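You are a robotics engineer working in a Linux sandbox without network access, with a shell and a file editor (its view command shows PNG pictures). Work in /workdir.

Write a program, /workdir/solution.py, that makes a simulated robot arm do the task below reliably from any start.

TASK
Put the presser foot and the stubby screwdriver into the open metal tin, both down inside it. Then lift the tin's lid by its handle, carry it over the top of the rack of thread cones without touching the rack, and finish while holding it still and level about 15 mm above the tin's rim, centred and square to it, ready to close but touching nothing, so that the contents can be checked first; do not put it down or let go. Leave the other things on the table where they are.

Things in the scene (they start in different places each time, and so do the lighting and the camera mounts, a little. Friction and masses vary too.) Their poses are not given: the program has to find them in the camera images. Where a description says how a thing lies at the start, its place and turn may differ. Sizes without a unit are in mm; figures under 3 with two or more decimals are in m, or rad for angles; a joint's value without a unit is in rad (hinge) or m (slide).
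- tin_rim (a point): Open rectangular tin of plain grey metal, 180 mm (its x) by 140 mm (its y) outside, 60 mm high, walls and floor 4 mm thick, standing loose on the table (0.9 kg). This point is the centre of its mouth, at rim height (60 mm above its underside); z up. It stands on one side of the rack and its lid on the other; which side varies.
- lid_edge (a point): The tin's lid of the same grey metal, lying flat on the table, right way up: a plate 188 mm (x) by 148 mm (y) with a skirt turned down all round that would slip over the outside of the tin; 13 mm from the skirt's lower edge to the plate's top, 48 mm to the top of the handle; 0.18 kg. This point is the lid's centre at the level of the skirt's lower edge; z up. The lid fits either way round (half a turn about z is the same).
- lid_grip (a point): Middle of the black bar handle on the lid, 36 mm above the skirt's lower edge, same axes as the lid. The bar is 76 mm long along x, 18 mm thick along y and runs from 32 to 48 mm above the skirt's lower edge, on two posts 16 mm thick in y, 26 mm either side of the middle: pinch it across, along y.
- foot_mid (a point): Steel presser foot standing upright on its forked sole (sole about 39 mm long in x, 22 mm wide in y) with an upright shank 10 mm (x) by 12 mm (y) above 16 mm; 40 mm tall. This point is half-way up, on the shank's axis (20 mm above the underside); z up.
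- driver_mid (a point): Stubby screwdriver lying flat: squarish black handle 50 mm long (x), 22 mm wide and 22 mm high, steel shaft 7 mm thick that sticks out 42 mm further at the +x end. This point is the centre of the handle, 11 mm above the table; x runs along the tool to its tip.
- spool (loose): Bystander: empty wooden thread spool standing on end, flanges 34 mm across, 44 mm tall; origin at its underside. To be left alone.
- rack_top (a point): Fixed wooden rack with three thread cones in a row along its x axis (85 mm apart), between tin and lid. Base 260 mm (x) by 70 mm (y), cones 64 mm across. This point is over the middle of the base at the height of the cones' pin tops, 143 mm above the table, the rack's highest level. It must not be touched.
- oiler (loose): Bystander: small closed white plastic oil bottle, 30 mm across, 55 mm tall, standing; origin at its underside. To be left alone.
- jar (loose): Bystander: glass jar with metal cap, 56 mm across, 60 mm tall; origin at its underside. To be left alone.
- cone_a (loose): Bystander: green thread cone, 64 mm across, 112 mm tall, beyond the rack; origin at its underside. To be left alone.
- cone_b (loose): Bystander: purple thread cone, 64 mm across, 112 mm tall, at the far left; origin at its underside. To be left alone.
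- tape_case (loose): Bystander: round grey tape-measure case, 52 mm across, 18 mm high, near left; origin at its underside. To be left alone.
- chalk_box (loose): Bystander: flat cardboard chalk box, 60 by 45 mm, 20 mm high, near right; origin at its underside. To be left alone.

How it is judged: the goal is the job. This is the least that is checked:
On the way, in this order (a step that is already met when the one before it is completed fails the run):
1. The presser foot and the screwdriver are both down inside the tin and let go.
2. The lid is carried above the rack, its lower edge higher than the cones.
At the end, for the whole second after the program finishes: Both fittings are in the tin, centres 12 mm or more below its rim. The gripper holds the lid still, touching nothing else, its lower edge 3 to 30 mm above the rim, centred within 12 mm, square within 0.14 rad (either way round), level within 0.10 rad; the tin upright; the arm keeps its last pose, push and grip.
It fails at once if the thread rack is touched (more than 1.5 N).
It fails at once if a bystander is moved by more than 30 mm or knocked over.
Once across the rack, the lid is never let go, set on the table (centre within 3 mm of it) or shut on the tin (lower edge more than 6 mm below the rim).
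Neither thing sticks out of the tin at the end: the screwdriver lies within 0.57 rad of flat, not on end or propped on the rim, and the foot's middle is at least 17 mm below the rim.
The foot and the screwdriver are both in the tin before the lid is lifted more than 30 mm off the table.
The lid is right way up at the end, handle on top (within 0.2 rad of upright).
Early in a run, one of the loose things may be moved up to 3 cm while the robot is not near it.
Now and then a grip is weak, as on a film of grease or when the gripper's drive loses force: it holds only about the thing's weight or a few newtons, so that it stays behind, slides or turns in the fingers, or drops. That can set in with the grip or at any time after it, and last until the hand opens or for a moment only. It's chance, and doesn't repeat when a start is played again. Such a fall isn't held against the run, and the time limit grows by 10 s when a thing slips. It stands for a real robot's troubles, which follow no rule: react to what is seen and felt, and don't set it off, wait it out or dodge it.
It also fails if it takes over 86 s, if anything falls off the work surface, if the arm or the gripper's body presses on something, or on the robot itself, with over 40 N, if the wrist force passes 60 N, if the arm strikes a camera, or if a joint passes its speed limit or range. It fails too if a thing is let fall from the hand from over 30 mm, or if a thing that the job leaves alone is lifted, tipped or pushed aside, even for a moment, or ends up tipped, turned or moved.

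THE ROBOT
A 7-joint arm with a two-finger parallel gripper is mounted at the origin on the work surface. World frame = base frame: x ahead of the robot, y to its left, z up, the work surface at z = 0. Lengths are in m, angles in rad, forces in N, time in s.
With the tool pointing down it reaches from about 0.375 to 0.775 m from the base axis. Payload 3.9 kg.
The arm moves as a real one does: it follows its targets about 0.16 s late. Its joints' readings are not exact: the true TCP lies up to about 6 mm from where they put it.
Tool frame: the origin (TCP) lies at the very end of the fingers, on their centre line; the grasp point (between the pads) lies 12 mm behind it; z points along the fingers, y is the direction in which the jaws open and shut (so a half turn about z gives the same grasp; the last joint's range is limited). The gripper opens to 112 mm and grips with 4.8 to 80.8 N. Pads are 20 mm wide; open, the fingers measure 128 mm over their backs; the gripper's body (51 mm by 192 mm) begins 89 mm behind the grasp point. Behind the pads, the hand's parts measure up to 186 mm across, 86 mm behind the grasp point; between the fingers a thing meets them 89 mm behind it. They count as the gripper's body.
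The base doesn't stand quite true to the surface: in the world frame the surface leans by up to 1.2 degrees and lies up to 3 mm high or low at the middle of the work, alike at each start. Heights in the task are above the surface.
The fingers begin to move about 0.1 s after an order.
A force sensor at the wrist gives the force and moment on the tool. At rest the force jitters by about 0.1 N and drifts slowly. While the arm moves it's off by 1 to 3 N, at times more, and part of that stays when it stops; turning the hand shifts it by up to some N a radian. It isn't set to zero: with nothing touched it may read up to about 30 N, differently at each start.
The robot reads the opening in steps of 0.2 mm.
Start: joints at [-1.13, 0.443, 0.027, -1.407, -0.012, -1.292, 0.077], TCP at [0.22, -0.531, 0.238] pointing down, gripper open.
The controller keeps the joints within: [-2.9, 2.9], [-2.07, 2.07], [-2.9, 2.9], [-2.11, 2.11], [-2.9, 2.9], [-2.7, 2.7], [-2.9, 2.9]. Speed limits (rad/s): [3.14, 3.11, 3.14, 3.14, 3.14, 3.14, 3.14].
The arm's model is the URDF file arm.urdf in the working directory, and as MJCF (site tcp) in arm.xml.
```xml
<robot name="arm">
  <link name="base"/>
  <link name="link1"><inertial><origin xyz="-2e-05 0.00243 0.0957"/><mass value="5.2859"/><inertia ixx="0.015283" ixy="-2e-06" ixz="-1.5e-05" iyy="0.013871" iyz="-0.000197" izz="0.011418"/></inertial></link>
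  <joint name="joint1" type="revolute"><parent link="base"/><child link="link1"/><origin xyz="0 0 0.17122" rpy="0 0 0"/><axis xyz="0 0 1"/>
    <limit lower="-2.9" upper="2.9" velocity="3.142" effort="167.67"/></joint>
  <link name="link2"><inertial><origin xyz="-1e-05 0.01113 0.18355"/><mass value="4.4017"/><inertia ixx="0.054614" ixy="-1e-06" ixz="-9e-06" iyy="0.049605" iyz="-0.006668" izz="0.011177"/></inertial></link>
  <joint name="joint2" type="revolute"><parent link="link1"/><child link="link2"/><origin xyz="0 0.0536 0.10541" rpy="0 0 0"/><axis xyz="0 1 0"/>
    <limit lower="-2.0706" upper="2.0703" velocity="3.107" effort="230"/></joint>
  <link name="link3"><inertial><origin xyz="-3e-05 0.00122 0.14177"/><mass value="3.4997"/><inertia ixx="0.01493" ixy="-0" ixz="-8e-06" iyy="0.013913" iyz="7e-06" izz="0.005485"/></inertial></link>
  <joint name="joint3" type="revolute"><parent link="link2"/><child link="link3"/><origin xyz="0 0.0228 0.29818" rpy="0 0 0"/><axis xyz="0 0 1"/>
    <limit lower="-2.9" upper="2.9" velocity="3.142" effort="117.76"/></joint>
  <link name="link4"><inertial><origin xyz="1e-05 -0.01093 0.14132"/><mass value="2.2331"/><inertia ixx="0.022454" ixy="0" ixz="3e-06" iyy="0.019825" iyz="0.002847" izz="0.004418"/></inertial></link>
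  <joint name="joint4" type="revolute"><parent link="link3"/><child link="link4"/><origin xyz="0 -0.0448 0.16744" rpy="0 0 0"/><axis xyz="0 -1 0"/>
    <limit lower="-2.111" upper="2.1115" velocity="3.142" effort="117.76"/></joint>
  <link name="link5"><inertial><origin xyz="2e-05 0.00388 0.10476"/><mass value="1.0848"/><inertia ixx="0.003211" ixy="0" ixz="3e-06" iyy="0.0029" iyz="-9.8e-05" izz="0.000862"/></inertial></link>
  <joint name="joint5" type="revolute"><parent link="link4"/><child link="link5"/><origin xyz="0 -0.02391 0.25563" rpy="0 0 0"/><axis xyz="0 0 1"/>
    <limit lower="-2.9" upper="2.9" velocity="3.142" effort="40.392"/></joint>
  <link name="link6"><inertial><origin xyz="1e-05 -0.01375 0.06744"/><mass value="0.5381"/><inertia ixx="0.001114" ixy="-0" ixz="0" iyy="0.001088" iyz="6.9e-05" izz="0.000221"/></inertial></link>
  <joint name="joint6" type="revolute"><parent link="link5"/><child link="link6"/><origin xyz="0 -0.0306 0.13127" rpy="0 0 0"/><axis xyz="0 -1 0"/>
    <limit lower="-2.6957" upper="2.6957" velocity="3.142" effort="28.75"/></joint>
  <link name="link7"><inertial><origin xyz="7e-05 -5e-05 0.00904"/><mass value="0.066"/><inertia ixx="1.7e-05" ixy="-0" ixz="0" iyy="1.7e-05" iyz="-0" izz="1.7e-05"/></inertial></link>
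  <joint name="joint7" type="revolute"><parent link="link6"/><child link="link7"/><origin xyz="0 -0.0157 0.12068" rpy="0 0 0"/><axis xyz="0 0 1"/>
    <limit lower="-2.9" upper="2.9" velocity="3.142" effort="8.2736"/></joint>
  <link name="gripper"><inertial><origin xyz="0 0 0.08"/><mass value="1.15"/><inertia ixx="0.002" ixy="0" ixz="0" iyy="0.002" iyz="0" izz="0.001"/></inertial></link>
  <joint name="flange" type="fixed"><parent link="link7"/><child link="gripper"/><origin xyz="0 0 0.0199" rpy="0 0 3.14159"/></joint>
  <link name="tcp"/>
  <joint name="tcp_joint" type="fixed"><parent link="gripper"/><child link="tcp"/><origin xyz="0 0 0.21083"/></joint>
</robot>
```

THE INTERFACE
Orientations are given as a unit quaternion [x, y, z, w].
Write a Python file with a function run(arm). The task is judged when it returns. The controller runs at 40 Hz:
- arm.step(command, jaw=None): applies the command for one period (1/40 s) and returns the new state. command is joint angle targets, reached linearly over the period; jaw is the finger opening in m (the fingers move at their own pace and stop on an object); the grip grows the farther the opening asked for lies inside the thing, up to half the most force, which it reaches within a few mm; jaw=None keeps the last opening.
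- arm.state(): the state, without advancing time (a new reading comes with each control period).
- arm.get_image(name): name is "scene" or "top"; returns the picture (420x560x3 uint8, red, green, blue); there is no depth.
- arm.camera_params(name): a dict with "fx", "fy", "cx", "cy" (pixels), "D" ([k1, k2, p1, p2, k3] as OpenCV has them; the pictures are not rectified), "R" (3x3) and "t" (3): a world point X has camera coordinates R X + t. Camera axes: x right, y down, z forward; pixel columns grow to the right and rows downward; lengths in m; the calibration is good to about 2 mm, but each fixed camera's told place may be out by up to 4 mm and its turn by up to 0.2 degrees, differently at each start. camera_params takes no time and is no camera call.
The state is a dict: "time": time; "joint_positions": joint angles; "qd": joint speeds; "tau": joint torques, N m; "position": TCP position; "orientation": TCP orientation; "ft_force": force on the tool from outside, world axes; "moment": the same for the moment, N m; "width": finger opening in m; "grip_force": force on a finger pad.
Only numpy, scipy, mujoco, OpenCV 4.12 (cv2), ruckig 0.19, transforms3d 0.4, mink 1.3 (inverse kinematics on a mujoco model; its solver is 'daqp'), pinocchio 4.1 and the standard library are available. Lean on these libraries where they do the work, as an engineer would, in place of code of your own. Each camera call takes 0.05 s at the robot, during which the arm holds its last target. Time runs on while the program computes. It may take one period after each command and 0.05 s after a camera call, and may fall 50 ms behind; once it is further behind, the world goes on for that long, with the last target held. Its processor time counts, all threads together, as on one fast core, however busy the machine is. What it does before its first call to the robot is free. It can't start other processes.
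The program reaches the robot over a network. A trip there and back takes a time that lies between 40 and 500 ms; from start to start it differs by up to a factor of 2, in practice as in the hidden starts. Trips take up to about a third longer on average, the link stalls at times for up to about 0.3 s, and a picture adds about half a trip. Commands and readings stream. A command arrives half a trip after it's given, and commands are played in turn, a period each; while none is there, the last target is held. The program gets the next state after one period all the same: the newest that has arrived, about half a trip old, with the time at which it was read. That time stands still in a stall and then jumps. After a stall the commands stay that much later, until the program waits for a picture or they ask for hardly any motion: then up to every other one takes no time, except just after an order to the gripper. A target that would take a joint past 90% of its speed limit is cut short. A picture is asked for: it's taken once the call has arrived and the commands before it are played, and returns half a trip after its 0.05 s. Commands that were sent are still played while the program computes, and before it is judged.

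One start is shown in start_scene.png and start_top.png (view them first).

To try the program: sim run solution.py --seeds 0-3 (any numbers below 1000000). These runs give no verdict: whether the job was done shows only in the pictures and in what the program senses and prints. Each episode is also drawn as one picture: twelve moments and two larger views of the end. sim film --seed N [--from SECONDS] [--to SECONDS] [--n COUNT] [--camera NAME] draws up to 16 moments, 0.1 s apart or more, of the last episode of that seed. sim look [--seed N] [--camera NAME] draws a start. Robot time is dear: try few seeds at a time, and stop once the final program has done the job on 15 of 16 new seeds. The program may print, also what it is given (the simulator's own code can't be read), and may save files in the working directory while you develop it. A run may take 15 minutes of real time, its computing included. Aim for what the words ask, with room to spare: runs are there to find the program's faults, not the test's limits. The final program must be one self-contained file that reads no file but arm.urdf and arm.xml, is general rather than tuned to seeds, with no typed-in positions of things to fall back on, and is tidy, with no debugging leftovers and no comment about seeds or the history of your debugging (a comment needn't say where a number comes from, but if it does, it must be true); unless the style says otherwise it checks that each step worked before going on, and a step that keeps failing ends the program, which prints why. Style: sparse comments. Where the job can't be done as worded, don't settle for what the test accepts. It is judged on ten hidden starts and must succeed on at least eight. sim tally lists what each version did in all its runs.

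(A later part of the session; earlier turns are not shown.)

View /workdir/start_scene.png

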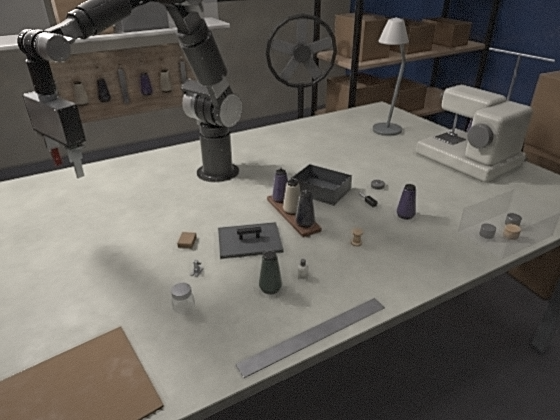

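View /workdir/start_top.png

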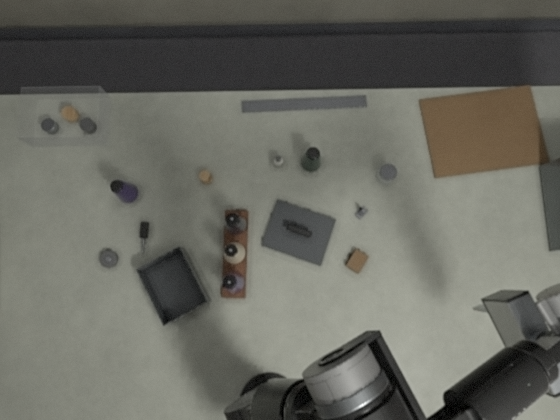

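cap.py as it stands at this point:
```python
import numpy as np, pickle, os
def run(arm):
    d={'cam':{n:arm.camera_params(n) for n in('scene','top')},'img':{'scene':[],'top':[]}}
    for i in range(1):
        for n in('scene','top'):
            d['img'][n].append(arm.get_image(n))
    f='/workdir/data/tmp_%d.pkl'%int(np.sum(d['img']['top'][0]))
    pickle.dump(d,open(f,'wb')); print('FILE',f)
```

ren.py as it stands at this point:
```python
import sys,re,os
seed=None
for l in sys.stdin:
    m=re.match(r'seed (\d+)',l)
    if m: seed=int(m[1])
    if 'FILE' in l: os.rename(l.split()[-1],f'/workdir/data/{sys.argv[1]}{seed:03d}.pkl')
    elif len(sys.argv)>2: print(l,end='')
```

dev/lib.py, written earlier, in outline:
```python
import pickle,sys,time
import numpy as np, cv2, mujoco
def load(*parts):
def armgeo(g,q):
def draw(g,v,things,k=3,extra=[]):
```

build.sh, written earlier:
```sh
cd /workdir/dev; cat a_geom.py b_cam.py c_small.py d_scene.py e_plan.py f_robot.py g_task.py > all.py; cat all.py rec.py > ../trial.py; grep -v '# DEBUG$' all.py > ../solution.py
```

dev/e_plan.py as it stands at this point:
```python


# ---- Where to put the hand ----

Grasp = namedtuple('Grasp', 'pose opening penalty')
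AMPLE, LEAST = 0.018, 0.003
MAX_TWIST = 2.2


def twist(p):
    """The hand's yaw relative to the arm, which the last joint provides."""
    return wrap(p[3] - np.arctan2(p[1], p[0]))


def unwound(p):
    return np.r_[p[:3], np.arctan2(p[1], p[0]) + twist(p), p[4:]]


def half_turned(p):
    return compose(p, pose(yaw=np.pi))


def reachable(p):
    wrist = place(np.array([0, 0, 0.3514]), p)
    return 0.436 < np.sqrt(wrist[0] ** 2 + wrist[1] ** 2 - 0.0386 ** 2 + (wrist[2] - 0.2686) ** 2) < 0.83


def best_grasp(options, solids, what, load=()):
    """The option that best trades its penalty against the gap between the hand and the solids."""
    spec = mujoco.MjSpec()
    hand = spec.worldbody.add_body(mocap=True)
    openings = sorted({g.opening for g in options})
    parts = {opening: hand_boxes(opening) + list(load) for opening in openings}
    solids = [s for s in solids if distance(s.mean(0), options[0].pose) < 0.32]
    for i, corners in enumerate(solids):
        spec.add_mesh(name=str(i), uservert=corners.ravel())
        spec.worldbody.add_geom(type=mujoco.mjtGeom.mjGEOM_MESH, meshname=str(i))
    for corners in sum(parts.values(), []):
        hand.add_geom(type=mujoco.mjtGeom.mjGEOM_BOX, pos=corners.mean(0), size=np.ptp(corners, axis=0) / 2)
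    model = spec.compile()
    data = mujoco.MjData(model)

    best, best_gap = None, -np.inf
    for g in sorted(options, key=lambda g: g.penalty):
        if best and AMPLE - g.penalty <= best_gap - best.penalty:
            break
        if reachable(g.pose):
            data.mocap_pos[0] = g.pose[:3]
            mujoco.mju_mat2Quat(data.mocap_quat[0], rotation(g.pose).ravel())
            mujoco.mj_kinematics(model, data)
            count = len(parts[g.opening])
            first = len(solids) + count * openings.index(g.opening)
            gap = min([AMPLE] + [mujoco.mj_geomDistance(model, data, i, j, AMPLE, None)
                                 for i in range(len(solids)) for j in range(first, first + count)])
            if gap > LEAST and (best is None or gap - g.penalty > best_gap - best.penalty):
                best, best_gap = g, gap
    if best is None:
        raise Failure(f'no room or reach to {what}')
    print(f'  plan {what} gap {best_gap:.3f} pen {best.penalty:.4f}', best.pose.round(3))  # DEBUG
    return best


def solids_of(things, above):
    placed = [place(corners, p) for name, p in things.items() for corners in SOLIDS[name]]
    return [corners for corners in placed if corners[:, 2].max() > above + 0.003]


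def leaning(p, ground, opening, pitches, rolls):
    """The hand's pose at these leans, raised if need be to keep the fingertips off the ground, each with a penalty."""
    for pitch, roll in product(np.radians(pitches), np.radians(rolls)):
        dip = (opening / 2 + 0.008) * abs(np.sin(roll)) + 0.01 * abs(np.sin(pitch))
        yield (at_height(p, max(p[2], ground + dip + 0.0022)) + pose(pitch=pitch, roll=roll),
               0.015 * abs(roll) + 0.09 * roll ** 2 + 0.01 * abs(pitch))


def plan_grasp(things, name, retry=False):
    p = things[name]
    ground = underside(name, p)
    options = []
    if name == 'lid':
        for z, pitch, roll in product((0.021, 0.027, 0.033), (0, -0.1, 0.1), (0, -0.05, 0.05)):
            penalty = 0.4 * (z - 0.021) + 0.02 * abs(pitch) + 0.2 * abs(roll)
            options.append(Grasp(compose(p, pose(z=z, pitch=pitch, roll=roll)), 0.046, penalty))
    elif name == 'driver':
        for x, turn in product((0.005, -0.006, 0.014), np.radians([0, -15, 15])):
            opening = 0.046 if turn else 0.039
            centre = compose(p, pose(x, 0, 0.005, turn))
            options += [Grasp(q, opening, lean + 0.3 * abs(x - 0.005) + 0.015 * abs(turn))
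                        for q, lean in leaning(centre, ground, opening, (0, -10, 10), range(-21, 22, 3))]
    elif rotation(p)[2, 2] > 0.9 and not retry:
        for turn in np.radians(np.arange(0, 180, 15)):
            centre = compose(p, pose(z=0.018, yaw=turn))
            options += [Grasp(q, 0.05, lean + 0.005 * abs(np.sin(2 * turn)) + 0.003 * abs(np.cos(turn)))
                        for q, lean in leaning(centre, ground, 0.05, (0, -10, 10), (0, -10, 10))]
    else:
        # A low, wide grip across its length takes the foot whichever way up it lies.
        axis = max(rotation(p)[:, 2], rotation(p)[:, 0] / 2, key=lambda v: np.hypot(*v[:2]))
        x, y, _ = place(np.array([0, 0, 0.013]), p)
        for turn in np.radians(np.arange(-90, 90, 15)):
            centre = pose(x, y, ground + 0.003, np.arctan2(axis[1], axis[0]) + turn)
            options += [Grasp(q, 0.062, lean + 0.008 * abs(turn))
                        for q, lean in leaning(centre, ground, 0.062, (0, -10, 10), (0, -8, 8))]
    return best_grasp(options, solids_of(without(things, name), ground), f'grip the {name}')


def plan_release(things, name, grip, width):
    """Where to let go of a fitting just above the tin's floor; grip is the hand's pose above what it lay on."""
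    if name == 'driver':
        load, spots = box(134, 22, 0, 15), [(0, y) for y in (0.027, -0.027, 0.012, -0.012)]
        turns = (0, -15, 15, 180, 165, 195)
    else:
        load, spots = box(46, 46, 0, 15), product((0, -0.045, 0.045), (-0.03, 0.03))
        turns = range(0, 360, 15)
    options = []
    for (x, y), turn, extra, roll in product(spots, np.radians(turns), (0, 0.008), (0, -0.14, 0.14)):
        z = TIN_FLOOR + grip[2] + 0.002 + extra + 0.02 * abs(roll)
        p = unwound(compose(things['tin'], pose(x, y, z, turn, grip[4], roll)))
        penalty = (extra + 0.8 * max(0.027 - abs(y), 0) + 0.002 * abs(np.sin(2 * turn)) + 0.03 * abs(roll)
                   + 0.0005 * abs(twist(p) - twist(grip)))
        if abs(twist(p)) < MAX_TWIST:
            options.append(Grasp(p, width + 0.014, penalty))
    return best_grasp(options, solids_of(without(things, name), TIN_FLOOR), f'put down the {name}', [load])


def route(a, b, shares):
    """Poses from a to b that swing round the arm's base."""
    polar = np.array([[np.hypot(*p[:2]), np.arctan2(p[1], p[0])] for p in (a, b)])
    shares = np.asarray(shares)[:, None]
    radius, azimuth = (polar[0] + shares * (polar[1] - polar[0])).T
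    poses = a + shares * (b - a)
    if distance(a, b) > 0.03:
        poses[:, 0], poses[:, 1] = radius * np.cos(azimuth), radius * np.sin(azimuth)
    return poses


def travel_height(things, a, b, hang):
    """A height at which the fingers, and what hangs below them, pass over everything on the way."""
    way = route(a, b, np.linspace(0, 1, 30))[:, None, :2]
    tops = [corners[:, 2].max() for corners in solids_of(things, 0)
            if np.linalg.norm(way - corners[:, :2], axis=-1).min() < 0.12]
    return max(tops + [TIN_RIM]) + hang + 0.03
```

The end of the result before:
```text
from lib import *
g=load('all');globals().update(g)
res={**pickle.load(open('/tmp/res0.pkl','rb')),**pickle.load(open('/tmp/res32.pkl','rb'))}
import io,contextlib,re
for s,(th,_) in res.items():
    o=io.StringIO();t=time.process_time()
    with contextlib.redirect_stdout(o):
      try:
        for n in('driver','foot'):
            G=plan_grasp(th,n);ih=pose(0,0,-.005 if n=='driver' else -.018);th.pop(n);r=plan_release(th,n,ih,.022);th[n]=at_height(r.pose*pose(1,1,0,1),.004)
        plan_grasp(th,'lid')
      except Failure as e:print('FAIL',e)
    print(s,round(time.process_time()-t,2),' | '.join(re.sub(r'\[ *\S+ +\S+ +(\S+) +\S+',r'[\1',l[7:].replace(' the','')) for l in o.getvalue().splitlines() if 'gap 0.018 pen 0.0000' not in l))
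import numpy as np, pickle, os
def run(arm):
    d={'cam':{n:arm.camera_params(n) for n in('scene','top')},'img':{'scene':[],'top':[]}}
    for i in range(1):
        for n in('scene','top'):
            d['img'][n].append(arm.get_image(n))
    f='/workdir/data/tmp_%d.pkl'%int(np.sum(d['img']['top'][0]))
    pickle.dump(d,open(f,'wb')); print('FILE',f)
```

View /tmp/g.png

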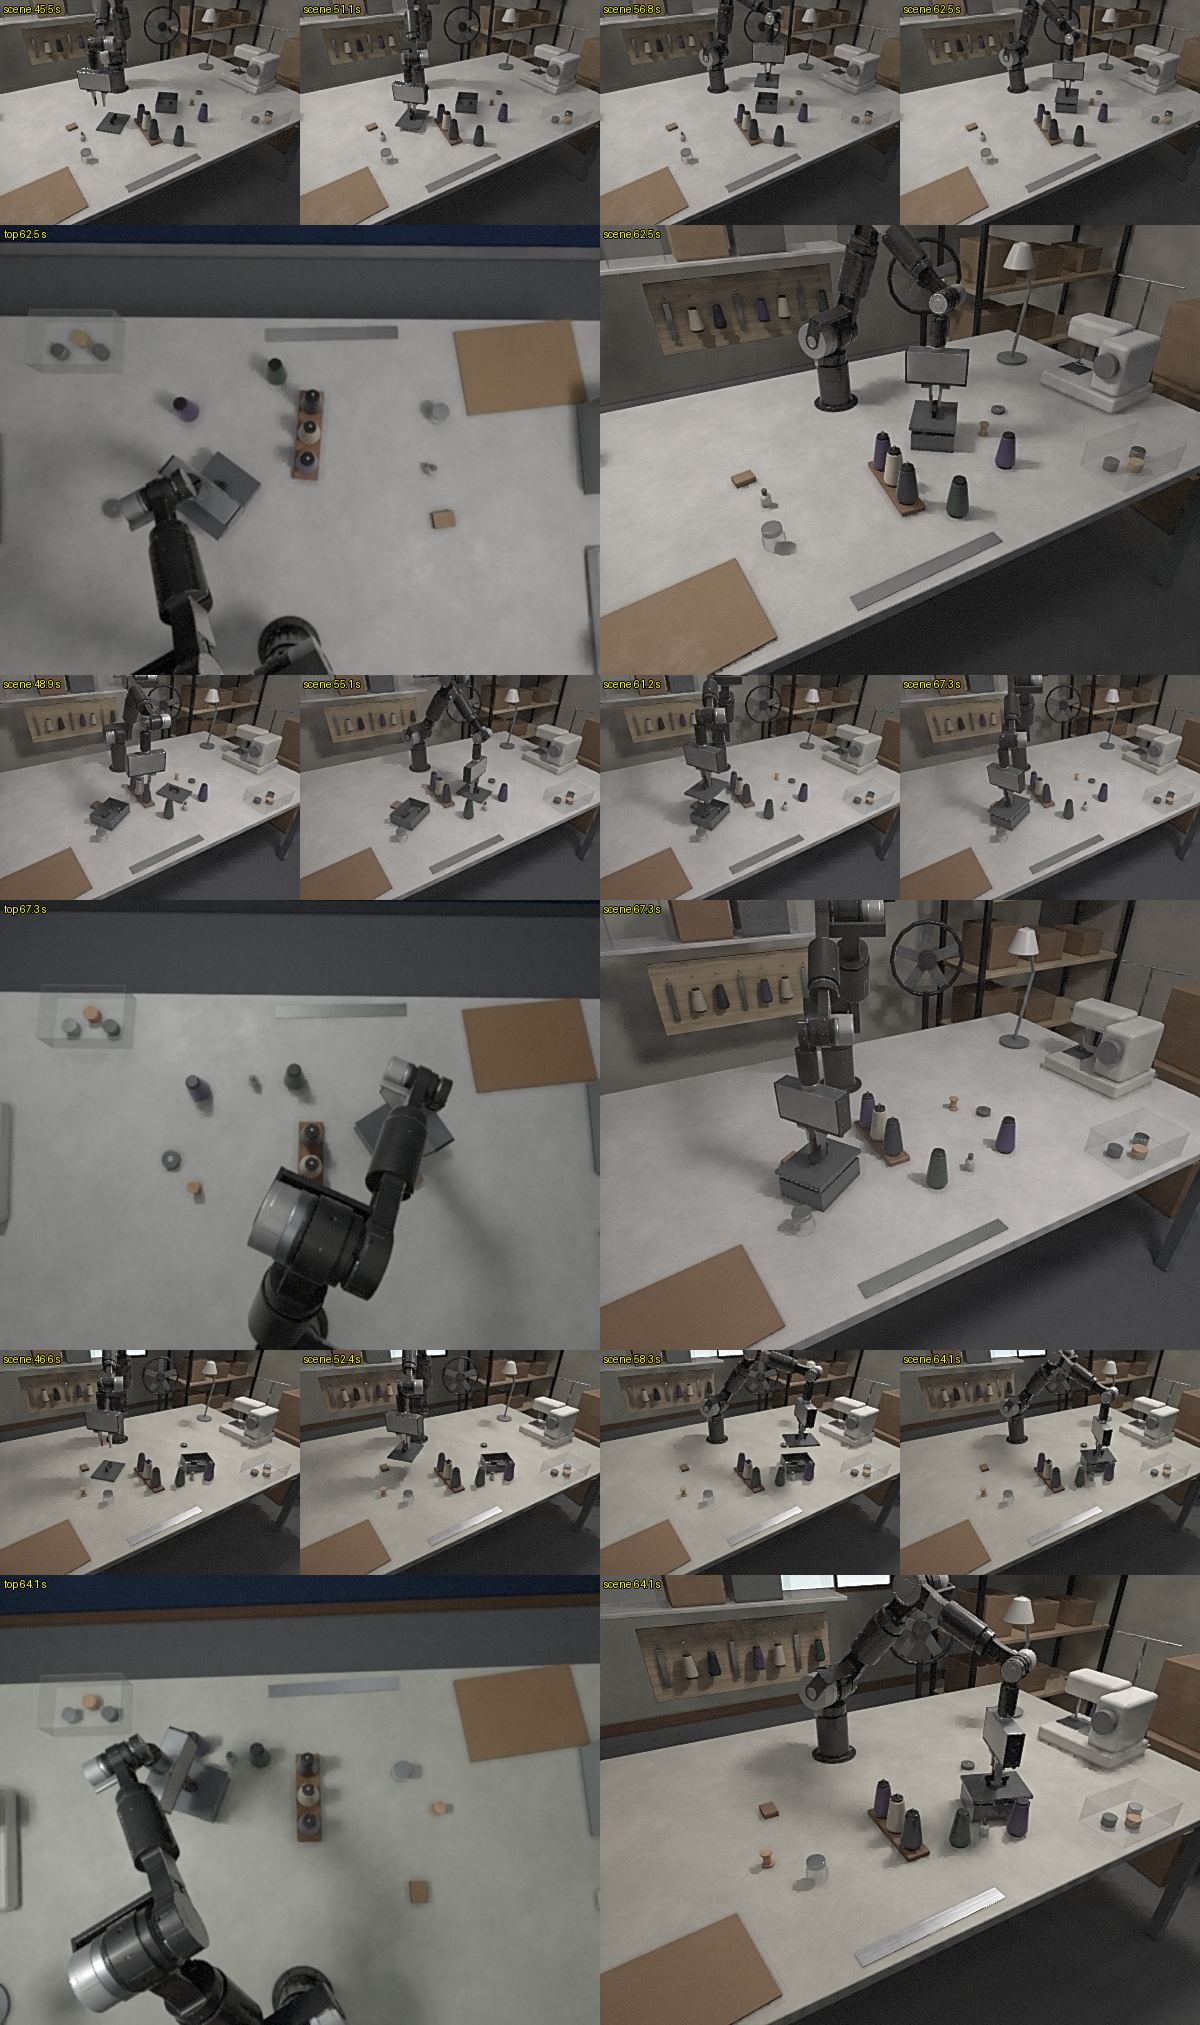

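```bash
cd /workdir; sim run cap.py --seeds 107 | python ren.py cap; cd dev; cat > t_stress.py <<'E'
from lib import *
import io,contextlib,os
os.chdir('/workdir')
g=load('all');globals().update(g)
res={**pickle.load(open('/tmp/res0.pkl','rb')),**pickle.load(open('/tmp/res32.pkl','rb'))}
d=pickle.load(open('data/cap107.pkl','rb'));C=[Camera(d['cam'][n]) for n in('top','scene')]
S=Scene(C);S.survey([View(c,d['img'][n][0],*armgeo(g,Q0),.112) for c,n in zip(C,('top','scene'))]);res[107]=(S.things,0)
class A:
    def state(s):return dict(joint_positions=Q0,width=.11)
    def camera_params(s,n):return d['cam'][n]
R=Robot(A())
def ik(p):
    R.ik.update(np.array([np.arctan2(p[1],p[0]),.44,0,-1.4,0,-1.3,0]))
    b=at_height(p,.2)*pose(1,1,1);b[3]=np.arctan2(p[1],p[0])
    for q in route(b,at_height(p,.2),np.linspace(0,1,10)):R.solve(q,3)
    for q in route(at_height(p,.2),p,np.linspace(0,1,8)):R.solve(q,3)
    h=R.geometry(R.solve(p,10))[1];e=compose(invert(p),h);return max(np.linalg.norm(e[:3]),.1*abs(e[3:]).max())
for n in('tin','lid','driver','foot'):
    r=np.array([np.hypot(*t[0][n][:2]) for t in res.values()]);print(n,np.sort(r)[[0,1,2,5,-6,-3,-2,-1]].round(3))
rng=np.random.default_rng(int(sys.argv[1]));N=0;bad=0;gaps=[];tm=0
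for s,(th0,_) in res.items():
  for k in range(int(sys.argv[2])):
    th=dict(th0);n=None
    if k:
        n=rng.choice(['tin','lid','driver','foot']);a=rng.uniform(0,7);p=th[n]+pose(.03*np.cos(a),.03*np.sin(a),0,rng.uniform(-.15,.15))
        pts=np.vstack([place(c,p) for c in SOLIDS[n]]);pts=np.vstack([pts,(pts+np.roll(pts,2,0))/2,(pts+np.roll(pts,4,0))/2])
        if room_among(without(th,n))(pts[None],'foot').min()<.01:continue
        th[n]=p
    N+=1;o=io.StringIO()
    with contextlib.redirect_stdout(o):
      try:
        for m in('driver','foot'):
            G=plan_grasp(th,m);gp=unwound(min((G.pose,half_turned(G.pose)),key=lambda p:abs(twist(p))+rng.uniform(0,3)+10*(abs(twist(p))>MAX_TWIST)))
            e=ik(gp)
            if e>.001:raise Failure(f'ik grip {m} {e:.3f} {gp.round(2)}')
            th.pop(m);t=time.process_time();r=plan_release(th,m,gp,.022 if m=='driver' else .01);tm=max(tm,time.process_time()-t)
            e=ik(r.pose)
            if e>.001:raise Failure(f'ik rel {m} {e:.3f} {r.pose.round(2)}')
            th[m]=at_height(r.pose*pose(1,1,0,1),.004)
        G=plan_grasp(th,'lid');gp=unwound(min((G.pose,half_turned(G.pose)),key=lambda p:abs(twist(p))))
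        e=ik(gp)
        if e>.001:raise Failure(f'ik lid {e:.3f}')
        ih=compose(invert(gp),th['lid']);J=Job.__new__(Job);J.robot=R;R.target=gp
        fin=J.hand_for(at_height(th['tin'],.075),ih);e=ik(fin)
        if e>.001:raise Failure(f'ik final {e:.3f} {fin.round(2)}')
      except Failure as e:print('FAIL',e)
    L=o.getvalue().splitlines()
    if 'FAIL' in L[-1]:bad+=1;print(s,n,L[-1],'tin r',np.hypot(*th['tin'][:2]).round(3))
    gaps.append(min([float(l.split('gap ')[1][:5]) for l in L if 'gap' in l]+[1]))
print(bad,'of',N,'gaps',np.percentile(gaps,[0,2,5,10,25]),'tmax',tm)
E
python t_stress.py 0 12
```

```text
tin [0.425 0.427 0.43  0.435 0.614 0.624 0.632 0.649]
lid [0.421 0.424 0.426 0.434 0.578 0.634 0.639 0.647]
driver [0.427 0.484 0.489 0.524 0.705 0.714 0.719 0.721]
foot [0.528 0.536 0.552 0.575 0.709 0.712 0.712 0.718]
23 driver FAIL no room or reach to grip the driver tin r 0.558
44 None FAIL no room or reach to put down the driver tin r 0.451
44 tin FAIL no room or reach to grip the driver tin r 0.465
47 lid FAIL no room or reach to grip the lid tin r 0.512
60 driver FAIL no room or reach to grip the driver tin r 0.506
60 tin FAIL no room or reach to grip the driver tin r 0.522
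107 driver FAIL no room or reach to put down the driver tin r 0.437
107 foot FAIL no room or reach to put down the driver tin r 0.437
107 lid FAIL no room or reach to put down the driver tin r 0.437
107 driver FAIL no room or reach to put down the driver tin r 0.437
107 driver FAIL no room or reach to put down the driver tin r 0.437
107 tin FAIL no room or reach to put down the driver tin r 0.416
107 foot FAIL no room or reach to put down the driver tin r 0.437
107 lid FAIL no room or reach to put down the driver tin r 0.437
14 of 752 gaps [0.003 0.009 0.009 0.009 0.009] tmax 0.10900523600000156
```

```bash
cd /workdir/dev; python - <<'E'
def sub(f,a,b):
    s=open(f).read(); assert a in s,(f,a); open(f,'w').write(s.replace(a,b))
sub('e_plan.py',"""        turns = (0, -15, 15, 180, 165, 195)
""","""        turns, tips = (0, -15, 15, 180, 165, 195), (0, -0.17, 0.17)
""")
sub('e_plan.py',"""        turns = range(0, 360, 15)
""","""        turns, tips = range(0, 360, 15), (0,)
""")
sub('e_plan.py',"""    for (x, y), turn, extra, roll in product(spots, np.radians(turns), (0, 0.008), (0, -0.14, 0.14)):
        z = TIN_FLOOR + grip[2] + 0.002 + extra + 0.02 * abs(roll)
        p = unwound(compose(things['tin'], pose(x, y, z, turn, grip[4], roll)))
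""","""    for (x, y), turn, extra, tip, roll in product(spots, np.radians(turns), (0, 0.008), tips, (0, -0.14, 0.14)):
        extra += 0.06 * abs(tip)
        z = TIN_FLOOR + grip[2] + 0.002 + extra + 0.02 * abs(roll)
        p = unwound(compose(things['tin'], pose(x, y, z, turn, grip[4] + tip, roll)))
""")
s=open('t_stress.py').read()
s=s.replace("bad+=1;","bad+=1;FL.append((dict(th),s));").replace("N=0;","N=0;FL=[];")
s+='''
F=[]
for th,s in FL[:12]:
    a=np.full((400,560,3),255,'u1')
    for n,p in th.items():
        for c in SOLIDS[n]:
            q=place(c,p);cv2.polylines(a,[cv2.convexHull((np.c_[280-q[:,1]*620,520-q[:,0]*620]*16).astype('i4'))],True,{'driver':(0,0,255),'foot':(255,0,0)}.get(n,(0,0,0)),1,cv2.LINE_AA,4)
    cv2.putText(a,str(s),(5,30),0,1,0);F.append(a)
while len(F)%3:F.append(F[0]*0)
if F:cv2.imwrite('/tmp/g.png',np.vstack([np.hstack(F[i:i+3]) for i in range(0,len(F),3)]))
'''
open('t_stress.py','w').write(s)
E
sh build.sh; python t_stress.py 0 24
```

View /tmp/g.png

```text
tin [0.425 0.427 0.43  0.435 0.614 0.624 0.632 0.649]
lid [0.421 0.424 0.426 0.434 0.578 0.634 0.639 0.647]
driver [0.427 0.484 0.489 0.524 0.705 0.714 0.719 0.721]
foot [0.528 0.536 0.552 0.575 0.709 0.712 0.712 0.718]
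23 driver FAIL no room or reach to grip the driver tin r 0.558
23 driver FAIL no room or reach to grip the driver tin r 0.558
44 tin FAIL no room or reach to grip the driver tin r 0.477
47 lid FAIL no room or reach to grip the lid tin r 0.512
60 driver FAIL no room or reach to grip the driver tin r 0.506
60 driver FAIL no room or reach to grip the driver tin r 0.506
6 of 1488 gaps [0.003 0.009 0.009 0.009 0.009] tmax 0.11296269600001096
```

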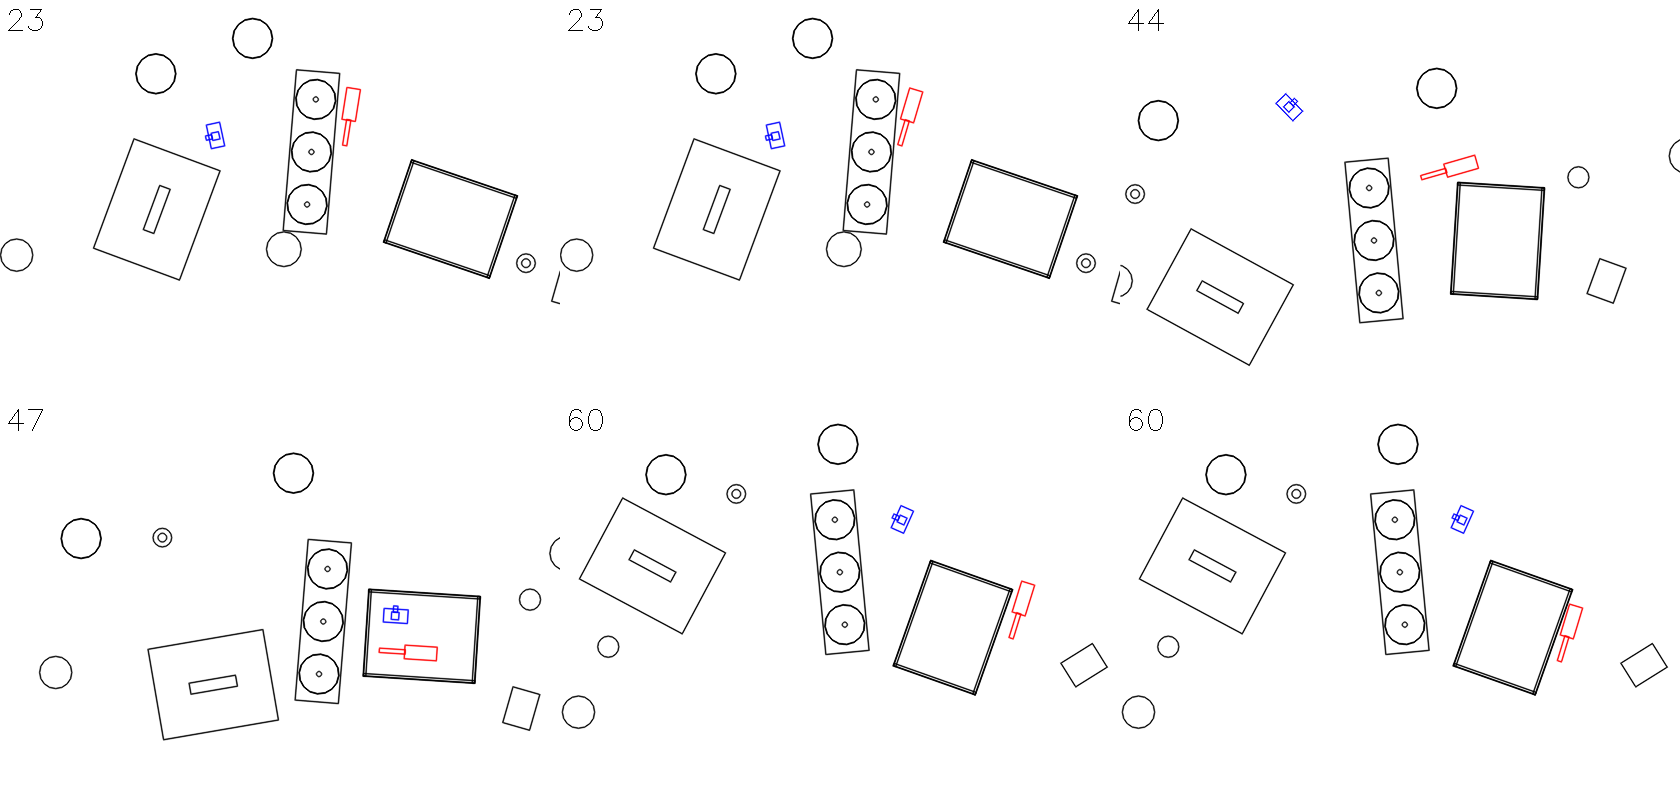

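```bash
cd /workdir; awk 'length>120' solution.py; grep -n -i "debug\|seed" solution.py; sim run solution.py --seeds 107-111; sim tally | tail -1
```

```text
seed 107: ran (59.38 s, 3.99 s of it while the program computed)
  peaks (forces smoothed over 0.04 s; joint_speed as a share of its limit): {'wrist_N': 3.27, 'joint_speed': 0.72}
  printed:
      0.3 s  found everything
    the foot has moved by 22 mm
     11.2 s  closed on the driver: 21.9 mm, 40 N
     24.0 s  the driver is in the tin
     30.1 s  closed on the foot: 9.8 mm, 40 N
     42.1 s  the foot is in the tin
     48.7 s  closed on the lid: 17.6 mm, 40 N
     51.9 s  the lid is over the rack
     58.0 s  holding the lid 15 mm above the rim, 0 mm off centre
seed 108: ran (62.31 s, 2.63 s of it while the program computed)
  peaks (forces smoothed over 0.04 s; joint_speed as a share of its limit): {'wrist_N': 3.84, 'joint_speed': 0.52}
  printed:
      0.4 s  found everything
    the tin has moved by 25 mm
     10.9 s  closed on the driver: 21.9 mm, 40 N
     25.3 s  the driver is in the tin
     31.5 s  closed on the foot: 9.6 mm, 40 N
     43.9 s  the foot is in the tin
     50.2 s  closed on the lid: 17.6 mm, 40 N
     53.7 s  the lid is over the rack
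     60.9 s  holding the lid 15 mm above the rim, 0 mm off centre
seed 109: ran (57.93 s, 2.85 s of it while the program computed)
  peaks (forces smoothed over 0.04 s; joint_speed as a share of its limit): {'wrist_N': 3.74, 'joint_speed': 0.6}
  printed:
      0.5 s  found everything
    the driver has moved by 30 mm
     12.7 s  closed on the driver: 21.9 mm, 40 N
     24.6 s  the driver is in the tin
     30.4 s  closed on the foot: 9.8 mm, 40 N
     40.8 s  the foot is in the tin
     46.6 s  closed on the lid: 17.6 mm, 40 N
     49.9 s  the lid is over the rack
     56.5 s  holding the lid 15 mm above the rim, 0 mm off centre
seed 110: ran (58.21 s, 2.62 s of it while the program computed)
  peaks (forces smoothed over 0.04 s; joint_speed as a share of its limit): {'wrist_N': 3.83, 'joint_speed': 0.63}
  printed:
      0.3 s  found everything
      8.6 s  closed on the driver: 21.9 mm, 40 N
     22.8 s  the driver is in the tin
     29.3 s  closed on the foot: 9.8 mm, 40 N
     41.0 s  the foot is in the tin
     46.8 s  closed on the lid: 17.6 mm, 40 N
     50.3 s  the lid is over the rack
     56.9 s  holding the lid 15 mm above the rim, 0 mm off centre
seed 111: ran (57.73 s, 2.68 s of it while the program computed)
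  peaks (forces smoothed over 0.04 s; joint_speed as a share of its limit): {'wrist_N': 3.71, 'joint_speed': 0.64}
  printed:
      0.3 s  found everything
    the lid has moved by 28 mm
      9.8 s  closed on the driver: 21.9 mm, 40 N
     22.0 s  the driver is in the tin
     28.2 s  closed on the foot: 9.8 mm, 40 N
     39.8 s  the foot is in the tin
     45.9 s  closed on the lid: 17.6 mm, 40 N
     49.7 s  the lid is over the rack
     56.4 s  holding the lid 15 mm above the rim, 1 mm off centre
seed 107 drawn, picture: /workdir/pics/film_105_107.png
seed 108 drawn, picture: /workdir/pics/film_105_108.png
seed 109 drawn, picture: /workdir/pics/film_105_109.png
seed 110 drawn, picture: /workdir/pics/film_105_110.png
seed 111 drawn, picture: /workdir/pics/film_105_111.png
5 run
version 15, solution.py as it stands: 5 runs, on seeds 107-111; peak wrist force 4 N, highest fall 4 mm, largest shift of a thing to be left alone 0 mm
```

```bash
cd /workdir; cat > dev/ends.py <<'E'
import cv2,numpy as np,sys,glob,os
R=[]
for s in sys.argv[1:]:
    a=cv2.imread(max(glob.glob(f'/workdir/pics/film_*_{s}.png'),key=os.path.getmtime))
    b=np.hstack([np.vstack([a[:225,:300],a[450:675,600:900]]),a[675:1125]]);cv2.putText(b,s,(310,50),0,1,(0,255,255),2);R.append(b)
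cv2.imwrite('/tmp/g.png',np.vstack(R))
E
python dev/ends.py 107 108 109 110 111
```

View /tmp/g.png

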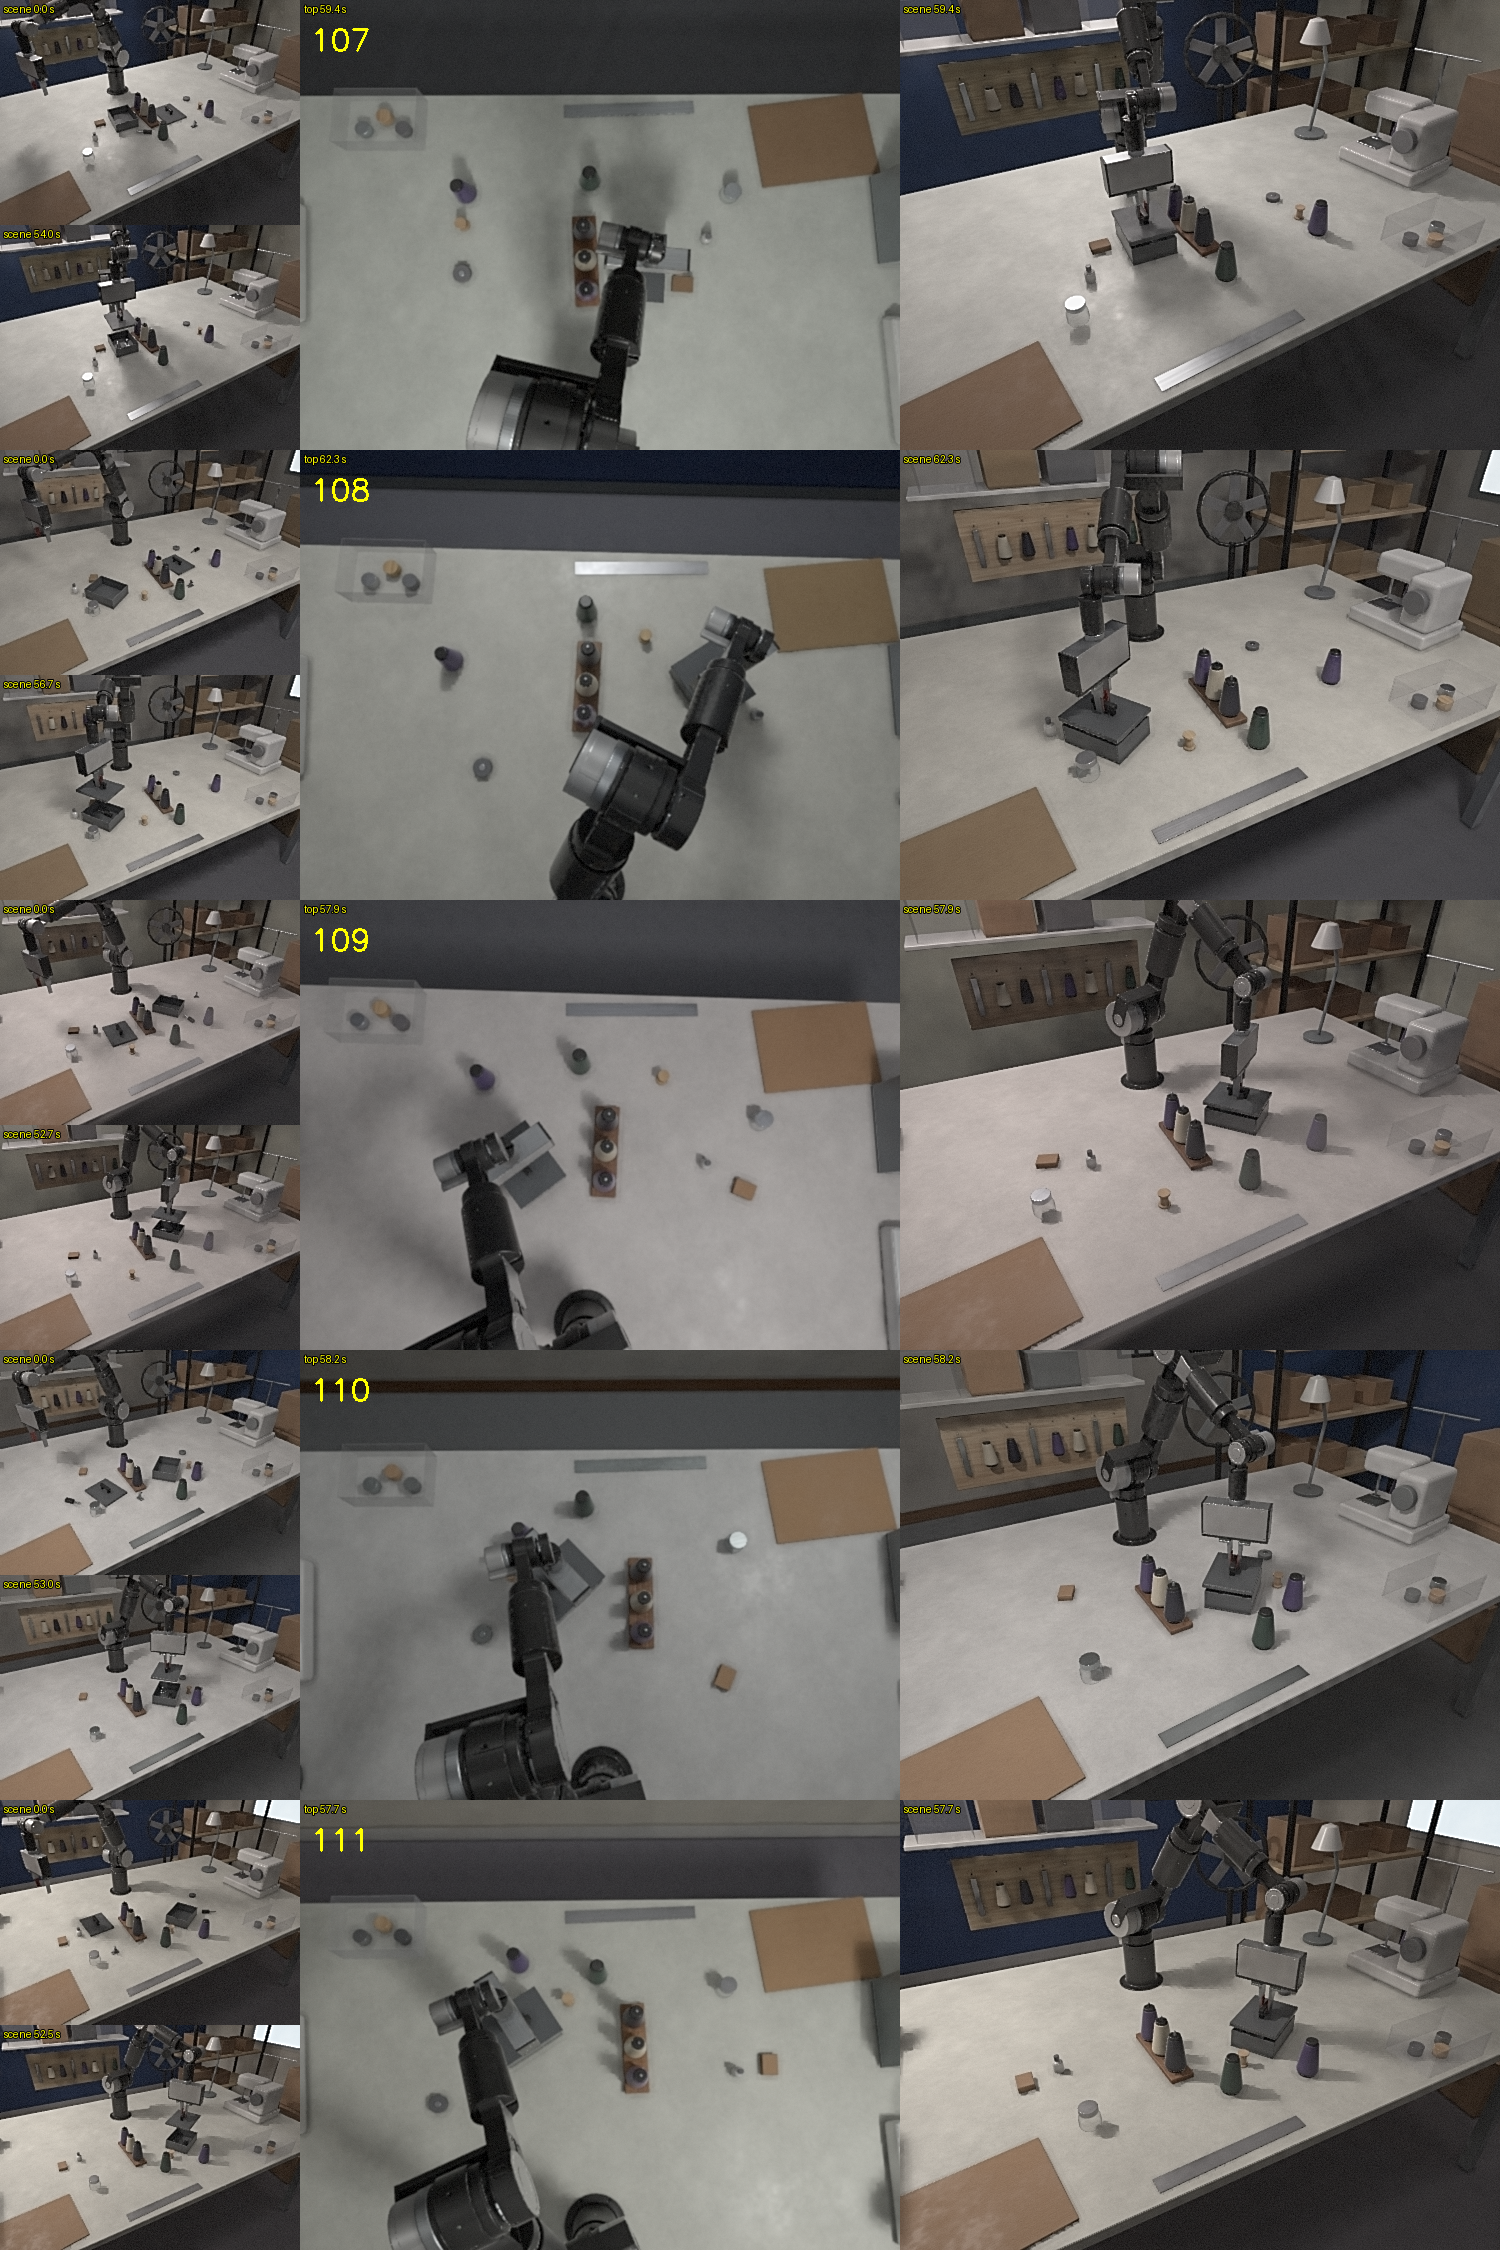

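```bash
cd /workdir; sim run solution.py --seeds 112-115 | grep -v drawn; sim tally | tail -1; python dev/ends.py 112 113 114 115
```

View /tmp/g.png

```text
seed 112: ran (73.42 s, 3.56 s of it while the program computed)
  peaks (forces smoothed over 0.04 s; joint_speed as a share of its limit): {'wrist_N': 16.59, 'joint_speed': 0.34}
  printed:
      0.3 s  found everything
    the lid has moved by 28 mm
      9.9 s  closed on the driver: 21.9 mm, 40 N
     11.4 s  the grip on the driver is weak: lowering it
    felt a contact at [0.611 0.1   0.012]
     25.5 s  closed on the driver: 21.9 mm, 40 N
     38.6 s  the driver is in the tin
     44.5 s  closed on the foot: 11.6 mm, 40 N
     56.3 s  the foot is in the tin
     62.3 s  closed on the lid: 17.6 mm, 40 N
     65.7 s  the lid is over the rack
     72.0 s  holding the lid 15 mm above the rim, 1 mm off centre
seed 113: ran (59.0 s, 3.37 s of it while the program computed)
  peaks (forces smoothed over 0.04 s; joint_speed as a share of its limit): {'wrist_N': 2.69, 'joint_speed': 0.43}
  printed:
      0.3 s  found everything
    the lid has moved by 24 mm
      9.3 s  closed on the driver: 21.9 mm, 40 N
     21.1 s  the driver is in the tin
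     27.1 s  closed on the foot: 9.8 mm, 40 N
     39.9 s  the foot is in the tin
     46.1 s  closed on the lid: 17.6 mm, 40 N
     49.9 s  the lid is over the rack
     57.6 s  holding the lid 14 mm above the rim, 0 mm off centre
seed 114: ran (62.61 s, 3.27 s of it while the program computed)
  peaks (forces smoothed over 0.04 s; joint_speed as a share of its limit): {'wrist_N': 3.07, 'joint_speed': 0.64}
  printed:
      0.4 s  found everything
    the driver has moved by 25 mm
     15.3 s  closed on the driver: 21.9 mm, 40 N
     26.9 s  the driver is in the tin
     33.1 s  closed on the foot: 9.8 mm, 40 N
     44.1 s  the foot is in the tin
     50.5 s  closed on the lid: 17.6 mm, 40 N
     54.7 s  the lid is over the rack
     61.2 s  holding the lid 15 mm above the rim, 0 mm off centre
seed 115: ran (74.75 s, 4.79 s of it while the program computed)
  peaks (forces smoothed over 0.04 s; joint_speed as a share of its limit): {'wrist_N': 14.1, 'joint_speed': 0.63}
  printed:
      0.4 s  found everything
    the driver has moved by 17 mm
     14.0 s  closed on the driver: 21.9 mm, 40 N
     14.9 s  the grip on the driver is weak: lowering it
    felt a contact at [ 0.597 -0.265  0.008]
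     27.2 s  closed on the driver: 22.1 mm, 40 N
     38.9 s  the driver is in the tin
     45.1 s  closed on the foot: 9.8 mm, 40 N
     55.6 s  the foot is in the tin
     62.0 s  closed on the lid: 17.6 mm, 40 N
     66.7 s  the lid is over the rack
     73.4 s  holding the lid 15 mm above the rim, 0 mm off centre
4 run
version 15, solution.py as it stands: 9 runs, on seeds 107-115; peak wrist force 17 N, highest fall 5 mm, largest shift of a thing to be left alone 0 mm
```

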